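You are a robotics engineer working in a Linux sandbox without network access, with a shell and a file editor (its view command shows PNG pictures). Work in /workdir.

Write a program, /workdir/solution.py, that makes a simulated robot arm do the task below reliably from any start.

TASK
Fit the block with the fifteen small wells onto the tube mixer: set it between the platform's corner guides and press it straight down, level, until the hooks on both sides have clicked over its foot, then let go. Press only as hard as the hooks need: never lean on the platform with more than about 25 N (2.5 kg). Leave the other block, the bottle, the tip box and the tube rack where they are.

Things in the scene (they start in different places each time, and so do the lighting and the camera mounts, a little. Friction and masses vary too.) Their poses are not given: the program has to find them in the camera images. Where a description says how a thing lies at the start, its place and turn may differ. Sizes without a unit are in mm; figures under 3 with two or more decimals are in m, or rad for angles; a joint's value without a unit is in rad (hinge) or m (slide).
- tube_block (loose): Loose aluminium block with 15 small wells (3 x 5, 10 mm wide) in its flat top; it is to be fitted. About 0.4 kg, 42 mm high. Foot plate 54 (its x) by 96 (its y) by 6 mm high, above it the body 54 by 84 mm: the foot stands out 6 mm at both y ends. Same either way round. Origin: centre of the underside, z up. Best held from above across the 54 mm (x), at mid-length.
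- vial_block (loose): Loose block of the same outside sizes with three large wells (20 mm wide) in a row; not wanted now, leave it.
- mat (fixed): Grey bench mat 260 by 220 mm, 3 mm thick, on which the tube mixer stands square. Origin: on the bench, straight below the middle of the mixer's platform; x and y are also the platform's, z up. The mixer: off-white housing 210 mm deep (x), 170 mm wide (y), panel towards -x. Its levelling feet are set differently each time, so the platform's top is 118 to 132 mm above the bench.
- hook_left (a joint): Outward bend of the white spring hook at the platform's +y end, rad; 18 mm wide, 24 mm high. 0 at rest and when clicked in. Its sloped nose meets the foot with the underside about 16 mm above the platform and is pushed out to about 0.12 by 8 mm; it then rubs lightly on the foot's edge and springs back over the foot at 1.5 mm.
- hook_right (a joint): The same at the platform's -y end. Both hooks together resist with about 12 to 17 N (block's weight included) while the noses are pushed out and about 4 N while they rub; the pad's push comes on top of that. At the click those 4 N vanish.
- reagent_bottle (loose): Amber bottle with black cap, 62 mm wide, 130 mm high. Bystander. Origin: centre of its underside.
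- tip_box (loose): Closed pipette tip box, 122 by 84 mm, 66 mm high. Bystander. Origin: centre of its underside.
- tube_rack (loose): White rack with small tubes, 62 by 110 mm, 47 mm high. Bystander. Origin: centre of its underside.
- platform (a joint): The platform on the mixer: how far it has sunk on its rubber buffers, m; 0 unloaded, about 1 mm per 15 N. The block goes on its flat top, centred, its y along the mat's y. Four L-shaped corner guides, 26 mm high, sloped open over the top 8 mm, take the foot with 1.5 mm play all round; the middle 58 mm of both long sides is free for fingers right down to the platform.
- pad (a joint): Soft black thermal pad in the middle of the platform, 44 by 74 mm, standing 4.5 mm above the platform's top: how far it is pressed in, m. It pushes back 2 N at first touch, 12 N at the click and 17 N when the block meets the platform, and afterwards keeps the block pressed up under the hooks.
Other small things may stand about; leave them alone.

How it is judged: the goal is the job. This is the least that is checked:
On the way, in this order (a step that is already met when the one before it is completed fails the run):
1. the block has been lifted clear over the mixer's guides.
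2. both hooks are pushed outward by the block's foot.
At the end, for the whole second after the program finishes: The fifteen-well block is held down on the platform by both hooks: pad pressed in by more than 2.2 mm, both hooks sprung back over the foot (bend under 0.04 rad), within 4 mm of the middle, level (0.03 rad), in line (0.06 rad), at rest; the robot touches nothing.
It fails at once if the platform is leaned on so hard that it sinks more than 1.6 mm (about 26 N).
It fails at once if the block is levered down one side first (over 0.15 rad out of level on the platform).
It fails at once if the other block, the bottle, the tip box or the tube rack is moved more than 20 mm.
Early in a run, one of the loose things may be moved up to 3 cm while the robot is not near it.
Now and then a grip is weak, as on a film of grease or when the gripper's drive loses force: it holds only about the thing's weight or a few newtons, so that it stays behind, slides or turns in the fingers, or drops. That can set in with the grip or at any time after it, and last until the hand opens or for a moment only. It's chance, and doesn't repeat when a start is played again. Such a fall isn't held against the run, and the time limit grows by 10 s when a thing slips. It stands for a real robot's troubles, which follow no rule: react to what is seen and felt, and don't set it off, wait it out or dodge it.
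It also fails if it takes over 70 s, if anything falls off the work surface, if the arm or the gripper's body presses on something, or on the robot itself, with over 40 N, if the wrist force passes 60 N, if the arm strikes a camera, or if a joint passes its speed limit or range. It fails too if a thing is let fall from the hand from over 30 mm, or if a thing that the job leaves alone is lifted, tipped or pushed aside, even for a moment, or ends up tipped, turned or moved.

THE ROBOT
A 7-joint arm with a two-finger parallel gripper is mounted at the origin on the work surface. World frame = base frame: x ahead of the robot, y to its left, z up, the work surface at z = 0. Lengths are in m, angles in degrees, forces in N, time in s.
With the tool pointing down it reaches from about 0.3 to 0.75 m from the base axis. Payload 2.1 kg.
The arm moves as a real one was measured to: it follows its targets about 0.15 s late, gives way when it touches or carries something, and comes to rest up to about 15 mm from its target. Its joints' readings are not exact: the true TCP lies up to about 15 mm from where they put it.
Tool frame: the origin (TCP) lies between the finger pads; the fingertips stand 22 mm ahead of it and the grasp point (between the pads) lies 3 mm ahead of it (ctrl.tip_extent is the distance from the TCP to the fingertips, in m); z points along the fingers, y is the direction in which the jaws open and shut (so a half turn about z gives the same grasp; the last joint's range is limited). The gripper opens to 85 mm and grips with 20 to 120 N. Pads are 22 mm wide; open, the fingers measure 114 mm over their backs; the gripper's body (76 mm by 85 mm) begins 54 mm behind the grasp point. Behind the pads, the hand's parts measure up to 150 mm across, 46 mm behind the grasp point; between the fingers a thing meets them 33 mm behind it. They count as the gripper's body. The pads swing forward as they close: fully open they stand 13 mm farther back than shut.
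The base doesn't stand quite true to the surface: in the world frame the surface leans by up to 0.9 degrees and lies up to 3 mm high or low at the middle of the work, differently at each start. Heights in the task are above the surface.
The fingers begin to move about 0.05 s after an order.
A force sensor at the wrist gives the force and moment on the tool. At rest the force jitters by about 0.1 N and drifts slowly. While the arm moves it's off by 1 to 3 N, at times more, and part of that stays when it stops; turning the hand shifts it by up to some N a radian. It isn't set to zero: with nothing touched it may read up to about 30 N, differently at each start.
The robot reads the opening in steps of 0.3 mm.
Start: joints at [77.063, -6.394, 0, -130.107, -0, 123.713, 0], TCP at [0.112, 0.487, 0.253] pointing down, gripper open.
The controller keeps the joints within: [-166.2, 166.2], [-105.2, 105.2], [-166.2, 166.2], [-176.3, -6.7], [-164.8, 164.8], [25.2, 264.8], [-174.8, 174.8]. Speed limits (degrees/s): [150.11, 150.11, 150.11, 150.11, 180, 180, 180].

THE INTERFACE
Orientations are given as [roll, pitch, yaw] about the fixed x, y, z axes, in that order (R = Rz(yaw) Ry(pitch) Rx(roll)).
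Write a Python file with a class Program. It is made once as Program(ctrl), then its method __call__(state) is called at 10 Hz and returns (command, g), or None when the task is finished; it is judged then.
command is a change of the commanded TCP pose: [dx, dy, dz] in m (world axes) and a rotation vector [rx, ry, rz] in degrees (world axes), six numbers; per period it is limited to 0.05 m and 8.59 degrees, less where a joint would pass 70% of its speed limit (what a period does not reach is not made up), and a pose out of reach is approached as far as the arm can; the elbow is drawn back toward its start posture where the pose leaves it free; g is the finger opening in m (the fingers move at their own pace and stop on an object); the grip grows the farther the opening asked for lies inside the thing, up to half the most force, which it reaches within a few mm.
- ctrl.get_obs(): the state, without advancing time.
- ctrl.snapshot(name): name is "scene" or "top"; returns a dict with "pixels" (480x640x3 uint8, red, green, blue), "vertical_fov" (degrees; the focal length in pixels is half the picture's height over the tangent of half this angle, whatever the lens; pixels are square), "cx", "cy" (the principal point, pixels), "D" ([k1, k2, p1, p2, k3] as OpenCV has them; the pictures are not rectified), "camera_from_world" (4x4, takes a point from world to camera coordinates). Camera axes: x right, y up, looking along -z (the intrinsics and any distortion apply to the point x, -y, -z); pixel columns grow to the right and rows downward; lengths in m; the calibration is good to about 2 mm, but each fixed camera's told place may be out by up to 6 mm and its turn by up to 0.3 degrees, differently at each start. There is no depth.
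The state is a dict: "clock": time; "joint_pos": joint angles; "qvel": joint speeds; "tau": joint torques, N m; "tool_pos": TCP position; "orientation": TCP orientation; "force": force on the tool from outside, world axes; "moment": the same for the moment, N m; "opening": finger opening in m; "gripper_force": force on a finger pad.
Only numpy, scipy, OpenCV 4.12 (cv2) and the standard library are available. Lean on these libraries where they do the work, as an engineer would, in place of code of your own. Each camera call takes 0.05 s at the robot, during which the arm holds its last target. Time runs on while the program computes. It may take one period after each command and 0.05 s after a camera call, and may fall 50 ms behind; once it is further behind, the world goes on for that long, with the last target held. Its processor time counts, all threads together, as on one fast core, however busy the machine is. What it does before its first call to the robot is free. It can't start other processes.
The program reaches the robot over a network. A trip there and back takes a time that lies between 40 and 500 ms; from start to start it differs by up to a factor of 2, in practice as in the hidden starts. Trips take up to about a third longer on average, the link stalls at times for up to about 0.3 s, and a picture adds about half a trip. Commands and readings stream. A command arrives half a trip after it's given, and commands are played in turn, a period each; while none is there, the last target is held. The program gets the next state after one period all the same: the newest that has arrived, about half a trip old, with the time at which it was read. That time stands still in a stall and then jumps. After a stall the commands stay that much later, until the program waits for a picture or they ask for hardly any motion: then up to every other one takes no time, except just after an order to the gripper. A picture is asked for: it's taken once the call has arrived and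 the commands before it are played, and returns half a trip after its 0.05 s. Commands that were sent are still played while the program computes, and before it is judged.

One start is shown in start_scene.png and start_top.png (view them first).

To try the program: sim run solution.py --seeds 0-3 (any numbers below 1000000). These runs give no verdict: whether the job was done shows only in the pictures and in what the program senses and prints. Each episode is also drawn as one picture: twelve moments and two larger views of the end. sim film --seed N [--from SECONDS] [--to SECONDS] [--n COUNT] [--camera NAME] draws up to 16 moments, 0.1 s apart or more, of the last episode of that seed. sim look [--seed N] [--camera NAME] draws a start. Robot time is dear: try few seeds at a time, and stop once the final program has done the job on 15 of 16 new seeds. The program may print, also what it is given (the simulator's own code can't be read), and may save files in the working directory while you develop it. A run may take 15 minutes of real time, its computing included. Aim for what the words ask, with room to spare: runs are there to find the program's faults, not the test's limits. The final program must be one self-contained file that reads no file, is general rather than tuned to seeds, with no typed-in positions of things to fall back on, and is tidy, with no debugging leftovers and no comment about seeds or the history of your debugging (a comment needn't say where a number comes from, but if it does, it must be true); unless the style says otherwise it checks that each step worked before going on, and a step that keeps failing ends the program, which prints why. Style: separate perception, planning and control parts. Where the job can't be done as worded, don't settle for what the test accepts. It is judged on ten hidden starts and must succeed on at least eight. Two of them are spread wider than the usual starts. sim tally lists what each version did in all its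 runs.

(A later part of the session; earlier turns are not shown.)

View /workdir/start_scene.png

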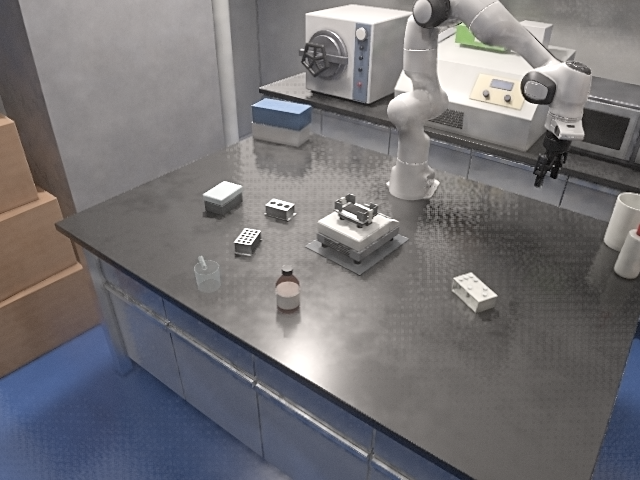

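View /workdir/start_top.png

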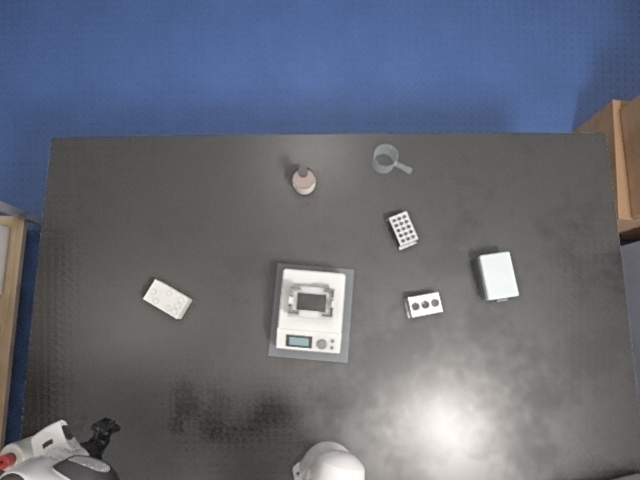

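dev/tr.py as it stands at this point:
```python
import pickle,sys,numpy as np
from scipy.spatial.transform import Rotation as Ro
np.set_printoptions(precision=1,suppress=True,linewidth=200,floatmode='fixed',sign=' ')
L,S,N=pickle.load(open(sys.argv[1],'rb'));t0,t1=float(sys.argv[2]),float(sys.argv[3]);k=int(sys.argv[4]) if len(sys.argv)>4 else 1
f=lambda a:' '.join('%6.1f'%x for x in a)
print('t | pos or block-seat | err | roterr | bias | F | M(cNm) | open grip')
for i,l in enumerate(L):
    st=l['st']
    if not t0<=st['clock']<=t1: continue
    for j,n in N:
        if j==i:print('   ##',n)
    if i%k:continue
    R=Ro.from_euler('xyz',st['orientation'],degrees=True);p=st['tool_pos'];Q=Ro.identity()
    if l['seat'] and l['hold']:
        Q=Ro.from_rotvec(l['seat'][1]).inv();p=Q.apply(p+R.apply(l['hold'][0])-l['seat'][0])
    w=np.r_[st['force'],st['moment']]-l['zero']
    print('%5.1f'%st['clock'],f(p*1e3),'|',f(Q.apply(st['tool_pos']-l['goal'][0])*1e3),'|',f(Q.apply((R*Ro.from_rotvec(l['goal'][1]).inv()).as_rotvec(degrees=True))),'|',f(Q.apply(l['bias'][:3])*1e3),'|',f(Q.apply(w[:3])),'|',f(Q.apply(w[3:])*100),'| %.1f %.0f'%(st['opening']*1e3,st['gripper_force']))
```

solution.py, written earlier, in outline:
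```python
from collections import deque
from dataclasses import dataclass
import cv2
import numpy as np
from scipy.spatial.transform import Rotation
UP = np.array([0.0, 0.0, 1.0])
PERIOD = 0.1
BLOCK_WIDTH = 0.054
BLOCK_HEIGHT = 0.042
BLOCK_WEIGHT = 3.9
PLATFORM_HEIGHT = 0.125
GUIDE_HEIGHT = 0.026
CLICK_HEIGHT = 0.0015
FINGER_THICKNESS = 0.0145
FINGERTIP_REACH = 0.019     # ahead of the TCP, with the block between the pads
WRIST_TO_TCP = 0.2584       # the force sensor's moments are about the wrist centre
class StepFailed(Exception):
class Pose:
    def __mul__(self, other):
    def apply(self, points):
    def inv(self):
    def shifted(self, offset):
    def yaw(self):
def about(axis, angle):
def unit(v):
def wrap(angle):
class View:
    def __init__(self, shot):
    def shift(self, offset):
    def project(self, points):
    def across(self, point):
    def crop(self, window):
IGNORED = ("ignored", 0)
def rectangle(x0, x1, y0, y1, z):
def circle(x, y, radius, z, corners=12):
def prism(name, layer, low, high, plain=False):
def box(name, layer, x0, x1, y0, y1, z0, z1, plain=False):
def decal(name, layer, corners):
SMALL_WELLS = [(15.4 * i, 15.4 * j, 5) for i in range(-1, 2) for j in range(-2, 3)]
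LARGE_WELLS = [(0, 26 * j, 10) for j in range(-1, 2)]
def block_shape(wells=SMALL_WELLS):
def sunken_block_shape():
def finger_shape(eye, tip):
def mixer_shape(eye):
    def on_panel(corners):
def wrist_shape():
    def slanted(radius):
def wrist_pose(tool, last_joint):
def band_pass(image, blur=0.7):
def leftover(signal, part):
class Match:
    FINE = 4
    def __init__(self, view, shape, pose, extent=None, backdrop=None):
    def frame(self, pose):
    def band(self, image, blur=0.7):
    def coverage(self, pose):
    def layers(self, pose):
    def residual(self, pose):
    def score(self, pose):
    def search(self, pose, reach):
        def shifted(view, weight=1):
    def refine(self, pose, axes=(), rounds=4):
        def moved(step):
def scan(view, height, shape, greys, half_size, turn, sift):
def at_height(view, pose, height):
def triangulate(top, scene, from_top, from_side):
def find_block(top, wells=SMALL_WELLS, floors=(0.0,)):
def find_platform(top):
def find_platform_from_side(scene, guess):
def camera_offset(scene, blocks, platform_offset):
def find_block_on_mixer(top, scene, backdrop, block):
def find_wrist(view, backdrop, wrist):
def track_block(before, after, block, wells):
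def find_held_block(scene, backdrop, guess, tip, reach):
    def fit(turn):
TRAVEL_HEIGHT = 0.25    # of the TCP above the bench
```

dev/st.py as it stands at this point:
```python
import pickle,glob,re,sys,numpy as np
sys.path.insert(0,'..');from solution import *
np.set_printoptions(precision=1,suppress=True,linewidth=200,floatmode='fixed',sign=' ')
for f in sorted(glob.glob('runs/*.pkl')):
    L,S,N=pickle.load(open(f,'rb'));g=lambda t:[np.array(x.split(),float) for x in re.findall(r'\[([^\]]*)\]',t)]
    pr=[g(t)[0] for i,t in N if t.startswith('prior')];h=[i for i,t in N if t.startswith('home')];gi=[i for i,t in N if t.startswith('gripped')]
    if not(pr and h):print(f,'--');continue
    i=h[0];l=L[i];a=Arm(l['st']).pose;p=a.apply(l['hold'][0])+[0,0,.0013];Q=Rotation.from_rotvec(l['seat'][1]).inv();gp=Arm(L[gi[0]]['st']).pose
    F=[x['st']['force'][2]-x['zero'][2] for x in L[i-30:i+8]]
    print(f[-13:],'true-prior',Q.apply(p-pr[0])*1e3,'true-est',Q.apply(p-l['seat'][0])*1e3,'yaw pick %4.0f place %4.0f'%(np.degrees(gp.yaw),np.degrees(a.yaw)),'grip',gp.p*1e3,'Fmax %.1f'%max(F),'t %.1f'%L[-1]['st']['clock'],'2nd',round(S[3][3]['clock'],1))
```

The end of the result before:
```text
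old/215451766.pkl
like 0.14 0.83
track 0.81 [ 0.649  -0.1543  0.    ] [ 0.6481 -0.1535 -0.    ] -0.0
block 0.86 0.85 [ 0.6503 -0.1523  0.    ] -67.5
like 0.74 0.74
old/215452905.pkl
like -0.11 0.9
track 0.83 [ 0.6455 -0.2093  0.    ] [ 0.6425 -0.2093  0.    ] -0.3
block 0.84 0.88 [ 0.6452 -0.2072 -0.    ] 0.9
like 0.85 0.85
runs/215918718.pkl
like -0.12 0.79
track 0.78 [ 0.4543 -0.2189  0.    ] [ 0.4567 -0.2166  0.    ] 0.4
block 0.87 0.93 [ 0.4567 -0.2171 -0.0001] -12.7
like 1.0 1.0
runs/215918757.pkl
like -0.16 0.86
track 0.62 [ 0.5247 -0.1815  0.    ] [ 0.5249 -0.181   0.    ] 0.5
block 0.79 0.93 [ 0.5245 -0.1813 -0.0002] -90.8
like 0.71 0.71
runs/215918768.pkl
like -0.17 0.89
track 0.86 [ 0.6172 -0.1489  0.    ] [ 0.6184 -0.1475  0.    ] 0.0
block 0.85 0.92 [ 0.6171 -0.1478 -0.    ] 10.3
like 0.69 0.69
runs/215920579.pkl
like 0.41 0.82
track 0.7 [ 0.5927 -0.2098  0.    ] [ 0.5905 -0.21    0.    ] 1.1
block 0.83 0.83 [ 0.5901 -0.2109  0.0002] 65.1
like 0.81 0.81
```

```bash
cd /workdir/dev; cat > go.sh <<'E'
cd /workdir; cat solution.py dev/wrap.py > dev/logged.py; sim run dev/logged.py --seeds $1 | grep -v "^    block\|^    side\|drawn\|printed\|^    turn\|^    platform\|^    cap 0.[5-9]\|^    like 0.[6-9]\| prior " | sed 's/(forces smoothed.*limit)//'
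E
sed -i "s/,'2nd',round(S\[3\]\[3\]\['clock'\],1)//" st.py; bash go.sh 4; bash go.sh 8-12; python3 st.py
```

```text
seed 4: ran (28.79 s, 1.14 s of it while the program computed)
  peaks : {'wrist_N': 14.91, 'joint_speed': 0.52}
    like 0.41 0.82
    track 0.69 [ 0.5927 -0.2098  0.    ] [ 0.5907 -0.2099  0.    ] 1.6
      6.4 s: hand [-0.0097  0.003  -0.003 ] 0.07646411590320178 [0.03696412 0.973     ]
     10.7 s: gripped
    held [0.46]
     16.0 s: sight [0.0063 0.0024] [0.5943 0.0606 0.1318]
     22.4 s: home [-0.0005 -0.0022 -0.0015] 17.6
    on mixer [0.25 0.82] [-0.4  0.5 -0. ]
    check [0.0008 0.0014 0.0026]
     27.3 s: the block is fitted
    /workdir/dev/runs/216180677.pkl
1 run
seed 8: ran (28.52 s, 1.15 s of it while the program computed)
  peaks : {'wrist_N': 16.06, 'joint_speed': 0.25}
    like -0.13 0.77
    track 0.79 [ 0.6217 -0.185   0.    ] [ 0.6198 -0.1856  0.    ] 0.5
      6.1 s: hand [-0.0041  0.0003  0.0005] 0.08 [0.973 0.973]
     10.3 s: gripped
    held [0.56]
     16.2 s: sight [-0.0007 -0.001 ] [0.43   0.3097 0.1227]
     22.7 s: home [ 0.0001  0.0002 -0.0009] 18.2
    on mixer [0.82 0.82] [-0.2  1.7 -0. ]
    check [-0.0006 -0.0002  0.002 ]
     27.1 s: the block is fitted
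    /workdir/dev/runs/216212851.pkl
seed 9: ran (83.54 s, 2.19 s of it while the program computed)
  peaks : {'wrist_N': 15.79, 'joint_speed': 0.27}
    like -0.14 0.79
    track 0.82 [ 0.6993 -0.2342  0.    ] [ 0.7002 -0.2306  0.    ] -0.2
      6.6 s: hand [ 0.0017  0.0046 -0.0025] 0.08 [0.2215259 0.973    ]
     10.7 s: gripped
    held [0.26 0.09 0.23]
     16.4 s: sight [ 0.0055 -0.0049] [0.5076 0.2152 0.1301]
     20.0 s: rim [-0.002   0.0013  0.0195] 9.9
     20.0 s: the block stopped on the guides; lining it up again
    held [0.42]
     21.1 s: sight [-0.0146  0.0087] [0.4847 0.2185 0.1249]
     25.1 s: rim [-0.0006  0.0002  0.034 ] 8.9
     25.1 s: the block stopped on the guides; lining it up again
    held [0.32 0.33 0.11]
     25.9 s: sight [ 0.0011 -0.0169] [0.5132 0.2275 0.1334]
     30.9 s: rim [0.0037 0.002  0.0255] 8.5
     30.9 s: the block stopped on the guides; lining it up again
    held [0.43]
     32.1 s: sight [0.0012 0.0013] [0.512  0.2254 0.1339]
     37.1 s: rim [ 0.0022 -0.0004  0.0247] 8.7
     37.1 s: the block stopped on the guides; lining it up again
    held [0.42]
     38.3 s: sight [-0.001   0.0004] [0.5107 0.2258 0.1336]
     39.5 s: the block would not go between the guides
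     56.7 s: hand [ 0.0016  0.0044 -0.002 ] 0.08 [0.22376976 0.973     ]
     61.0 s: gripped
    held [0.27 0.09 0.19]
     66.7 s: sight [ 0.0054 -0.0044] [0.5076 0.2151 0.1299]
     69.8 s: rim [-0.      0.0018  0.0275] 9.1
     69.8 s: the block stopped on the guides; lining it up again
    held [0.42]
     70.8 s: sight [-0.0075 -0.0021] [0.5063 0.223  0.1323]
     77.7 s: home [-0.0023 -0.0013 -0.0007] 18.1
    on mixer [0.24 0.73] [0.5 2.1 0. ]
    check [0.0013 0.0014 0.0011]
     82.1 s: the block is fitted
    /workdir/dev/runs/216264563.pkl
seed 10: ran (27.43 s, 1.12 s of it while the program computed)
  peaks : {'wrist_N': 14.98, 'joint_speed': 0.32}
      5.8 s: hand [-0.0054  0.0025  0.0018] 0.08 [0.973      0.10842996]
     10.0 s: gripped
    held [0.51]
     14.9 s: sight [0.0046 0.0004] [0.6029 0.093  0.1272]
     21.1 s: home [-0.0006 -0.0003 -0.0016] 18.0
    on mixer [0.37 0.71] [0.4 0.2 0. ]
    check [ 0.0003 -0.0004  0.0021]
     26.0 s: the block is fitted
    /workdir/dev/runs/216210010.pkl
seed 11: ran (27.3 s, 0.89 s of it while the program computed)
  peaks : {'wrist_N': 18.86, 'joint_speed': 0.5}
    cap 0.36 [-0.0048 -0.0034]
    like -0.08 0.82
    track 0.7 [ 0.4443 -0.2518  0.    ] [ 0.4459 -0.25    0.    ] -0.3
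      5.7 s: hand [-0.0094  0.0047  0.0015] 0.08 [0.973 0.973]
      9.9 s: gripped
    held [0.55]
     15.4 s: sight [0.0052 0.0004] [0.4458 0.2254 0.1144]
     21.5 s: home [ 0.0006  0.0002 -0.0004] 19.5
    on mixer [0.88 0.88] [-0.6 -0.2 -0. ]
    check [-0.0014  0.0008  0.0023]
     25.9 s: the block is fitted
    /workdir/dev/runs/216211018.pkl
seed 12: ran (27.42 s, 1.33 s of it while the program computed)
  peaks : {'wrist_N': 16.06, 'joint_speed': 0.27}
    cap 0.45 [-0.0065  0.0053]
    like 0.04 0.8
    track 0.75 [ 0.39   -0.2423  0.    ] [ 0.3923 -0.2385  0.    ] -0.1
      5.7 s: hand [-0.005   0.0062 -0.003 ] 0.08 [0.973 0.973]
      9.9 s: gripped
    held [0.55]
     15.6 s: sight [ 0.0035 -0.0013] [0.4163 0.2994 0.1248]
     21.7 s: home [0.0004 0.0015 0.0008] 18.4
    on mixer [0.77 0.78] [ 0.1  1.2 -0. ]
    check [-0.0001  0.0004  0.001 ]
     25.9 s: the block is fitted
    /workdir/dev/runs/216239161.pkl
5 run
216180677.pkl true-prior [-2.8  8.3  0.8] true-est [-0.1  2.2 -0.2] yaw pick  -25 place -104 grip [ 602.2 -213.8   35.6] Fmax 18.3 t 26.5
216210010.pkl true-prior [ 2.0 -4.0 -0.7] true-est [-0.5 -0.4 -0.3] yaw pick   80 place   78 grip [ 461.7 -156.8   31.1] Fmax 19.3 t 25.1
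216211018.pkl true-prior [-3.4  3.8  0.4] true-est [-0.5 -0.3  0.9] yaw pick  -36 place -106 grip [ 456.0 -255.2   32.3] Fmax 21.1 t 25.1
216212851.pkl true-prior [ 0.6  1.1 -0.2] true-est [ 0.1  0.2  0.4] yaw pick   32 place  100 grip [ 626.9 -186.8   33.1] Fmax 20.0 t 26.4
216239161.pkl true-prior [ 2.4 -0.5  0.6] true-est [ 0.1  1.6  2.1] yaw pick   -6 place   79 grip [ 398.9 -245.4   37.4] Fmax 19.4 t 25.4
216264563.pkl true-prior [ 1.7  3.4 -1.3] true-est [-2.5 -0.9  0.6] yaw pick   83 place  101 grip [ 700.5 -235.7   35.4] Fmax 19.0 t 81.4
```

```bash
cd /workdir/dev; cat > raw.py <<'E'
import os;os.environ['OPENBLAS_NUM_THREADS']='1'
import sys,time,pickle,glob;sys.path.insert(0,'..')
from solution import *
R=[]
for f in sys.argv[1:]:
    L,S,N=pickle.load(open(f,'rb'));B={s[1]:View(s[2]) for s in S[:2]}
    pt=find_platform(B['top']);ps=find_platform_from_side(B['scene'],pt)
    for i,n,d,st in S:
        l=L[i]
        if n!='scene' or (i and(not l['seat'] or st['opening']>.06)):continue
        v=View(d);u=np.round(v.project(ps.p+UP*.045));im=cv2.resize(cv2.getRectSubPix(d['pixels'],(55,61),tuple(u)),None,fx=8,fy=8,interpolation=2)
        if i:
          mk=lambda a:Pose(a[0],Rotation.from_rotvec(a[1]));hold=mk(l['hold']);seat=mk(l['seat'])
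          g=(Arm(st).pose*hold).shifted(ps.p-seat.p)
          for r in(rectangle(-.027,.027,-.042,.042,.042),rectangle(-.027,.027,-.048,.048,0)):
            cv2.polylines(im,[((v.project(g.apply(r))-u+[27.5,30.5])*8).astype(np.int32)],True,(255,0,0),1)
        R.append(im)
R=R[:12];R+=[0*R[0]]*(-len(R)%4)
cv2.imwrite('a.png',np.vstack([np.hstack(R[i:i+4]) for i in range(0,len(R),4)])[...,::-1])
E
python3 raw.py runs/216264563.pkl; python3 tr.py runs/216264563.pkl 16 38 3 | cut -c1-27,50-180
```

View /workdir/dev/a.png

```text
t | pos or block-seat | err M(cNm) | open grip
 16.7   -7.9   -0.2   57.1  |   -0.0    1.6    1.3 |    0.0    0.0    0.0 |   -0.1    0.1   -3.3 |    5.1   -6.2   -2.0 | 53.2 67
 17.0   -7.4   -0.6   56.8  |   -0.0    1.5    1.2 |    0.5    0.3    0.0 |   -0.1   -0.1    0.1 |   -0.3    1.3   -0.3 | 53.2 67
 17.3   -4.6   -1.5   48.5  |    0.0    1.5    1.0 |    2.5    1.0    0.0 |    0.0    0.1   -0.4 |   -2.0   -0.4    0.6 | 53.2 67
 17.6   -2.3   -0.0   43.7  |    0.2    1.0    0.8 |    3.6    1.3    0.0 |   -0.0   -0.3    0.0 |   -1.4    3.9    1.3 | 53.2 67
 17.9   -0.9    0.9   37.7  |    0.3    0.4    0.3 |    4.1    1.1    0.0 |    0.1   -0.1   -0.2 |   -1.1    4.3    0.0 | 53.2 67
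 18.2    0.1    1.3   32.9  |    0.3    0.0   -0.1 |    4.2    0.5    0.0 |   -0.5   -0.0   -0.2 |   -1.7    4.9    0.3 | 53.2 67
 18.5    0.1    1.2   29.7  |    0.3   -0.1   -0.3 |    4.1    0.0    0.0 |   -0.0   -0.2   -0.0 |   -1.8    5.6   -0.5 | 53.2 67
 18.8   -0.0    1.0   26.1  |    0.3   -0.1   -0.3 |    4.1   -0.4    0.0 |    0.0   -0.1   -0.1 |   -1.5    6.1    0.4 | 53.2 67
 19.1    0.1    1.2   25.2  |    0.3   -0.1   -0.3 |    4.1   -0.9    0.0 |   -0.4    0.1    2.6 |   -2.0   14.0   -0.6 | 53.2 67
 19.4    0.1    1.8   23.2  |    0.2   -0.1   -0.2 |    4.0   -1.6    0.0 |   -0.9    0.5    4.9 |    4.5   35.6    7.6 | 53.2 67
 19.7   -0.8    1.8   21.8  |    0.1   -0.1   -0.3 |    4.0   -2.4    0.0 |   -1.9    1.0    6.9 |   18.1   54.8   16.7 | 53.2 67
   ## rim [-0.002   0.0013 
   ## the block stopped on up again
 20.0   -1.6    1.7   24.9  |   -0.1    0.0   -0.4 |    4.1   -2.7    0.0 |   -3.3    2.0    9.9 |    0.3   92.2    0.1 | 53.2 68
 20.3   -1.7    1.7   24.7  |   -0.1   -0.0   -0.4 |    4.1   -2.7    0.0 |   -3.3    2.0   10.7 |    2.3   94.7   -5.9 | 53.2 68
 20.6   -1.6    1.7   24.9  |   -0.1   -0.0   -0.4 |    4.1   -2.7    0.0 |   -3.4    2.1    9.4 |    4.6   99.1   -1.4 | 53.2 68
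   ## sight [-0.0146  0.00849]
 21.1   20.4   -5.4   25.1  |   -0.1   -0.1   -0.4 |    0.0    0.0    0.0 |   -4.0    1.6    6.0 |   10.1  120.7    4.6 | 53.2 68
 21.4   20.5   -5.5   25.8  |   -0.1   -0.1   -0.3 |    0.0    0.0    0.0 |   -2.8    0.7    1.0 |    8.0   83.1    9.6 | 53.2 67
 21.8   25.6   -6.8   37.7  |   -0.1   -0.7   -0.3 |    0.0    0.0    0.0 |    0.4   -0.1    0.6 |   -0.5    0.2   -0.5 | 53.2 67
 22.0   22.0   -4.1   38.2  |   -0.2   -0.3    0.2 |    0.0    0.0    0.0 |    0.2   -0.4    0.4 |    2.2    2.5    0.4 | 53.2 67
 22.3   10.6   -0.8   37.6  |   -0.3    0.1    0.8 |    0.0    0.0    0.0 |   -0.7    0.3   -0.2 |    2.0    7.3    0.3 | 53.2 67
 22.6    5.4   -0.6   39.1  |   -0.3    0.1    0.9 |   -0.9    0.1    0.0 |    0.2   -0.1   -0.0 |   -0.1   -0.2    0.4 | 53.2 67
 22.9    5.2   -0.6   38.9  |   -0.3    0.1    0.9 |   -3.4    0.3    0.0 |    0.1    0.2   -0.2 |    0.2   -4.3   -0.8 | 53.2 67
 23.2    2.5   -0.4   36.9  |   -0.2    0.4    0.8 |   -5.2    0.4    0.0 |   -0.1    0.0   -0.4 |   -0.2   -4.3   -2.3 | 53.2 67
 23.5   -1.2   -0.6   35.8  |   -0.1    0.7    0.6 |   -5.4    0.6    0.0 |    0.6   -0.0    0.2 |    0.2   -4.4    0.7 | 53.2 67
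 23.8   -3.3   -0.8   35.0  |   -0.1    0.8    0.3 |   -4.2    1.0    0.0 |    0.5   -0.1    1.7 |    6.0  -12.8   -2.0 | 53.2 67
 24.1   -3.5   -0.8   34.8  |   -0.1    0.8   -0.0 |   -2.8    1.3    0.0 |   -0.3   -0.5    3.4 |    4.8    8.4    0.3 | 53.2 67
 24.4   -2.9   -0.5   34.6  |   -0.0    0.5   -0.1 |   -1.4    1.7    0.0 |   -0.3   -0.4    4.7 |    8.1   23.6    2.4 | 53.2 67
 24.7   -1.4    0.1   34.4  |    0.1    0.1   -0.1 |   -0.6    1.7    0.0 |   -0.7   -0.4    5.9 |   11.2   36.5    3.0 | 53.2 67
 25.0   -0.7    0.3   34.2  |    0.1   -0.1   -0.1 |   -0.3    1.7    0.0 |   -1.5   -0.3    7.9 |   17.4   50.6    5.2 | 53.2 68
   ## rim [-0.0006  0.0002 
   ## the block stopped on up again
 25.4   -0.7    0.3   24.8  |    0.1   -0.2   -0.1 |   -0.3    1.7    0.0 |   -2.1   -0.6   11.3 |   21.0   76.2    7.6 | 53.2 68
   ## sight [ 0.0011 -0.01634]
 25.6  -30.0   -9.7   26.2  |    0.1   -0.3   -0.1 |    0.0    0.0    0.0 |   -1.3   -0.7    8.0 |   18.0   51.0    5.8 | 53.2 68
 26.3  -29.9   -9.6   26.5  |    0.2   -0.3   -0.1 |    0.0    0.0    0.0 |   -1.0   -0.3    5.7 |   14.4   34.8    3.9 | 53.2 68
 26.6  -27.7   -9.6   28.5  |   -2.0   -0.5   -0.1 |    0.0    0.0    0.0 |   -0.3   -0.1   -0.7 |   -2.9    1.2   -0.5 | 53.2 67
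 26.9  -24.7   -9.7   39.2  |   -6.4   -0.7   -0.3 |    0.0    0.0    0.0 |   -0.2    0.2    0.5 |   -1.2    0.4   -0.8 | 53.2 67
 27.2  -21.7   -9.4   41.5  |   -7.2   -0.4   -0.7 |    0.0    0.0    0.0 |   -0.2    0.5   -0.1 |  -13.6    2.5   -0.7 | 53.2 67
 27.5  -11.1   -5.9   42.0  |   -3.3   -0.1   -0.7 |    0.0    0.0    0.0 |   -0.2   -0.6   -0.2 |  -29.8   -1.0   -0.4 | 53.2 67
 27.8   -3.2   -3.2   40.5  |   -1.0   -0.0   -0.6 |    0.5    0.4    0.0 |    0.1    0.2   -0.0 |   -3.5   -0.9   -0.2 | 53.2 67
 28.1   -2.8   -2.7   40.6  |   -0.8   -0.1   -0.6 |    1.9    1.5    0.0 |   -0.3    0.3    0.1 |   -3.5    1.5   -0.5 | 53.2 67
 28.4   -2.8   -1.8   40.3  |   -0.6   -0.0   -0.5 |    3.2    2.4    0.0 |   -0.1    0.4    0.4 |   -3.4    3.4    0.8 | 53.2 67
 28.7   -1.6   -1.0   38.6  |   -0.2    0.1   -0.2 |    4.2    2.9    0.0 |   -0.1    0.2    0.2 |   -5.8    3.1    0.1 | 53.2 67
 29.0   -0.4   -0.4   37.1  |    0.1    0.1    0.1 |    4.5    3.1    0.0 |   -0.2    0.3   -0.1 |   -6.7    1.2   -0.2 | 53.2 67
 29.3   -0.6    0.1   34.7  |    0.2    0.3    0.2 |    4.7    3.2    0.0 |   -0.2    0.2   -0.2 |   -7.1    1.6    0.1 | 53.2 67
 29.6   -1.7    0.3   31.1  |    0.2    0.7    0.3 |    5.2    3.1    0.0 |    0.0   -0.0    0.4 |   -8.1   -0.1    0.3 | 53.2 67
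 29.9   -2.7    0.4   28.0  |    0.1    1.0    0.3 |    6.0    3.0    0.0 |    0.0    0.4    0.6 |   -8.0   -1.7   -0.9 | 53.2 67
 30.2   -1.1    0.7   26.8  |    0.1    0.8    0.3 |    6.7    2.7    0.0 |   -0.1    0.5    2.9 |   -8.4    6.3    0.2 | 53.2 67
 30.5    1.4    1.0   26.4  |    0.1    0.3    0.2 |    6.3    2.3    0.0 |   -1.0    0.1    4.4 |   -8.9   13.5   -0.0 | 53.2 67
 30.8    3.7    1.3   25.7  |    0.1   -0.1    0.1 |    4.7    1.8    0.0 |   -1.1    0.5    7.4 |   -6.1   26.7   -0.6 | 53.2 68
   ## rim [0.0037 0.002  0.
   ## the block stopped on up again
 31.1    4.5    1.5   24.5  |    0.1   -0.4    0.1 |    4.7    1.8    0.0 |   -2.0    0.4   11.5 |   -4.5   39.2    0.1 | 53.2 68
 31.4    4.8    1.5   24.7  |    0.1   -0.6    0.1 |    4.7    1.8    0.0 |   -2.0    0.7   10.2 |   -0.7   33.3   -0.3 | 53.2 68
   ## sight [0.0012 0.0013]]
 31.7    6.5    3.4   25.1  |    0.2   -0.6    0.1 |    0.0    0.0    0.0 |   -1.8    0.6    7.3 |   -2.5   30.0   -0.2 | 53.2 68
 32.5    6.7    3.3   25.7  |    0.2   -0.7    0.1 |    0.0    0.0    0.0 |   -0.6    0.4    3.4 |   -9.8   12.4   -0.5 | 53.2 67
 32.7    5.6    3.5   32.4  |    0.3   -0.6    0.2 |    0.0    0.0    0.0 |    0.1   -0.0   -0.3 |   -7.9    3.6    0.3 | 53.2 67
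 33.0    4.6    3.1   39.0  |    0.4   -0.6    0.2 |    0.0    0.0    0.0 |    0.2    0.5    0.0 |   -8.5    5.1    0.6 | 53.2 67
 33.3    4.3    2.0   38.8  |    0.4   -0.5    0.1 |   -0.6   -0.3    0.0 |    0.0   -0.1   -0.0 |    0.4   -1.4    0.3 | 53.2 67
 33.6    4.2    2.0   38.8  |    0.4   -0.5    0.1 |   -2.6   -1.2    0.0 |    0.1    0.0   -0.2 |    0.5   -1.2   -0.5 | 53.2 67
 33.9    2.9    2.0   38.4  |    0.4   -0.2    0.2 |   -4.1   -2.0    0.0 |   -0.1   -0.1    0.3 |   -0.4   -1.9   -0.8 | 53.2 67
 34.2    1.3    1.7   37.2  |    0.4    0.0    0.2 |   -5.0   -2.8    0.0 |   -0.1   -0.1   -0.0 |   -1.5   -2.1   -0.3 | 53.2 67
 34.5   -0.3    1.3   35.6  |    0.3    0.2    0.2 |   -5.2   -3.4    0.0 |    0.1    0.4    0.2 |   -0.0   -3.7    0.0 | 53.2 67
 34.8   -2.8    0.4   33.0  |    0.2    0.5    0.2 |   -4.3   -3.6    0.0 |    0.2   -0.1    0.2 |    0.2   -3.6    0.4 | 53.2 67
 35.1   -5.3   -0.5   30.6  |    0.1    0.8    0.3 |   -2.4   -3.5    0.0 |   -0.2    0.1    0.3 |   -0.0   -4.6   -1.5 | 53.2 67
 35.4   -5.8   -0.8   30.1  |    0.0    0.9    0.3 |    0.1   -3.1    0.0 |   -0.3    0.3    0.1 |    0.9   -5.4   -1.2 | 53.2 67
 35.7   -5.9   -0.9   29.1  |   -0.0    1.0    0.3 |    2.7   -2.7    0.0 |   -0.3    0.2    0.1 |    1.3   -4.9    0.2 | 53.2 67
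 36.0   -3.3   -1.1   27.3  |   -0.0    0.6    0.2 |    4.5   -2.2    0.0 |   -0.2    0.4    0.1 |    0.8   -3.8   -0.5 | 53.2 67
 36.3   -0.4   -1.3   26.1  |   -0.1    0.1    0.1 |    5.1   -1.6    0.0 |   -0.6    0.4    1.8 |    1.4    2.1   -1.3 | 53.2 67
 36.6    1.5   -1.1   25.5  |   -0.1   -0.2    0.0 |    4.7   -1.1    0.0 |   -1.1   -0.1    4.1 |   -3.9    9.8   -1.5 | 53.2 67
 36.9    2.0   -0.8   25.1  |   -0.1   -0.4    0.0 |    3.7   -0.6    0.0 |   -1.2   -0.2    6.4 |  -10.5   20.6   -2.1 | 53.2 68
   ## rim [ 0.0022 -0.0004 
   ## the block stopped on up again
 37.2    2.1   -0.7   24.8  |   -0.1   -0.5    0.0 |    3.3   -0.5    0.0 |   -1.9   -0.4    9.8 |  -21.1   26.5   -1.8 | 53.2 68
 37.5    2.0   -0.6   24.4  |   -0.1   -0.5    0.0 |    3.3   -0.5    0.0 |   -2.1   -0.7   11.9 |  -30.4   31.0   -2.3 | 53.2 68
 37.8    2.2   -0.6   24.9  |   -0.1   -0.6   -0.0 |    3.3   -0.5    0.0 |   -1.3   -1.0    8.7 |  -31.8   18.5   -3.2 | 53.2 68
   ## sight [-0.001   0.00036]
```

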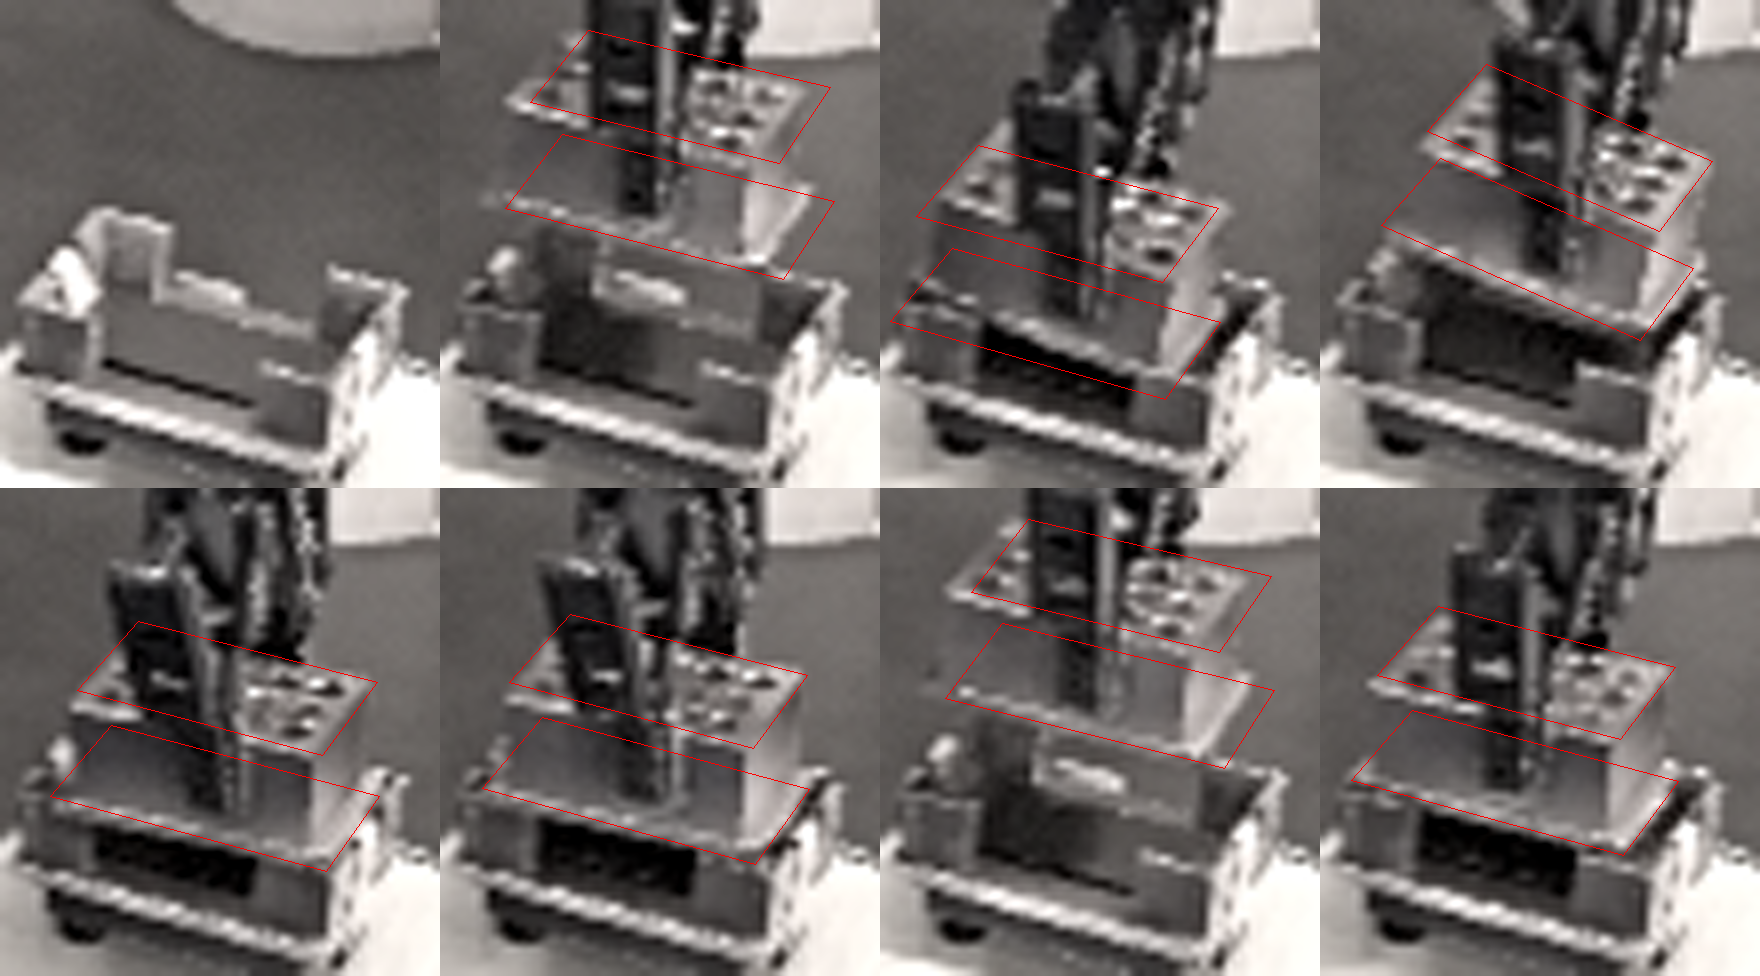

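```bash
cd /workdir/dev; cat > ds.py <<'E'
import os;os.environ['OPENBLAS_NUM_THREADS']='1'
import sys,time,pickle,glob,io,contextlib;sys.path.insert(0,'..')
from solution import *
np.set_printoptions(precision=2,suppress=True,linewidth=200)
def load(files):
  D=[]
  for f in files:
    L,S,N=pickle.load(open(f,'rb'));B={s[1]:View(s[2]) for s in S[:2]}
    pt=find_platform(B['top']);ps=find_platform_from_side(B['scene'],pt)
    h=[i for i,t in N if t.startswith(('home','pressed'))];gr=[i for i,t in N if t.startswith(('gripped','shut'))]
    if not h:continue
    mk=lambda a:Pose(a[0],Rotation.from_rotvec(a[1]));l=L[h[0]];g0=max(i for i in gr if i<h[0])
    hold=mk(l['hold']);true=(Arm(l['st']).pose*hold).p+[0,0,.0013]
    for i,n,d,st in S:
        if n=='scene' and g0<i<h[0] and st['opening']<.06:
            D.append((f[-13:-4],View(d),B['scene'],(Arm(st).pose*hold).shifted(ps.p-true),ps))
  return D
E
cat > e1.py <<'E'
from ds import *
import solution as so
D=load(sorted(glob.glob('old/*')+glob.glob('runs/*')))
ext=np.vstack([rectangle(-27,27,-48,48,z) for z in(0,42)])
def ign(parts):return [(l,[(IGNORED,c) for k,c in fs]) for l,fs in parts]
def fing(eye,tip,w):
    P=[]
    for s in(-1,1):
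        l=13 if s*eye[0]>27 else 9
        P+=[box('ignored',l,s*27,s*38,-w,w,tip-5,tip+38,True),prism('ignored',l+.5,rectangle(s*27,s*45,-w,w,tip+30),rectangle(s*10,s*68,-w-4,w+4,tip+80),True)]
    return P
def bl2():
    P=block_shape()
    return P+[decal('wall',12.5,circle(x,y,r,42)) for x,y,r in[]]
V={'orig':lambda e:block_shape()+finger_shape(e,13),'ign17':lambda e:block_shape()+fing(e,13,17),'ign22':lambda e:block_shape()+fing(e,13,22)}
def ev(sh,pre,bk=True):
  out=[]
  for name,v,b,g,ps in D:
    import copy;v=copy.copy(v);b=copy.copy(b);v.grey=pre(v.grey);b.grey=pre(b.grey)
    m=Match(v,sh,g,ext,b if bk else None);p=m.refine(g);m.frame(p);t=m.score(p);A=v.across(g.p);best=-9
    for u in np.arange(-.015,.0151,.0015):
      for w in np.arange(-.018,.0181,.0015):
        if np.hypot(u,w)>.004:q=p.shifted(np.array([u,w])@A);m.frame(q);best=max(best,m.score(q))
    out.append((t,best,*(A@(p.p-g.p)*1e3)))
  return np.array(out)
I=lambda g:g
pres={'id':I,'log':lambda g:60*np.log(g+15),'open':lambda g:np.minimum(g,cv2.medianBlur(g,5)+25)}
jobs=[(k,p,True) for k in V for p in pres]+[('ign17','id',False),('ign17','open',False),('ign22','open',False)]
def job(j):return ev(V[j[0]],pres[j[1]],j[2])
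from multiprocessing import Pool
for j,o in zip(jobs,Pool(4).map(job,jobs)):
    print(j,'true %.2f'%o[:,0].mean(),'margin',np.sort(o[:,0]-o[:,1])[:6],'mean %.2f'%(o[:,0]-o[:,1]).mean(),'bias',o[:,2:].mean(0),'sd',o[:,2:].std(0))
print(len(D))
E
time python3 e1.py
```

```text
('orig', 'id', True) true 0.47 margin [-0.06  0.01  0.02  0.06  0.06  0.07] mean 0.12 bias [ 0.27 -0.36] sd [0.6 0.9]
('orig', 'log', True) true 0.41 margin [-0.1  -0.07 -0.01  0.02  0.06  0.07] mean 0.09 bias [ 0.25 -0.45] sd [0.67 0.86]
('orig', 'open', True) true 0.47 margin [-0.04  0.    0.02  0.06  0.06  0.07] mean 0.11 bias [ 0.18 -0.33] sd [0.6  0.94]
('ign17', 'id', True) true 0.44 margin [0.01 0.02 0.03 0.03 0.05 0.05] mean 0.10 bias [-0.01 -0.29] sd [0.67 0.96]
('ign17', 'log', True) true 0.37 margin [-0.03 -0.03 -0.01  0.    0.01  0.01] mean 0.07 bias [ 0.01 -0.5 ] sd [0.58 0.89]
('ign17', 'open', True) true 0.43 margin [0.   0.01 0.02 0.03 0.03 0.04] mean 0.10 bias [-0.17 -0.26] sd [0.62 1.01]
('ign22', 'id', True) true 0.44 margin [-0.01  0.    0.02  0.04  0.04  0.05] mean 0.11 bias [-0.02 -0.34] sd [0.69 0.99]
('ign22', 'log', True) true 0.37 margin [-0.06 -0.02 -0.01  0.    0.02  0.02] mean 0.08 bias [-0.01 -0.52] sd [0.61 0.94]
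('ign22', 'open', True) true 0.42 margin [-0.   -0.   -0.    0.    0.01  0.03] mean 0.08 bias [-0.19 -0.3 ] sd [0.66 1.05]
('ign17', 'id', False) true 0.27 margin [-0.08 -0.04 -0.01 -0.    0.01  0.01] mean 0.05 bias [-0.05 -0.15] sd [0.58 0.88]
('ign17', 'open', False) true 0.27 margin [-0.06 -0.01 -0.01  0.    0.    0.01] mean 0.04 bias [-0.23 -0.13] sd [0.53 1.01]
('ign22', 'open', False) true 0.26 margin [-0.07 -0.06 -0.04 -0.02 -0.02  0.01] mean 0.03 bias [-0.23 -0.13] sd [0.54 1.1 ]
17

real	0m38.372s
user	2m8.681s
sys	0m0.349s
```

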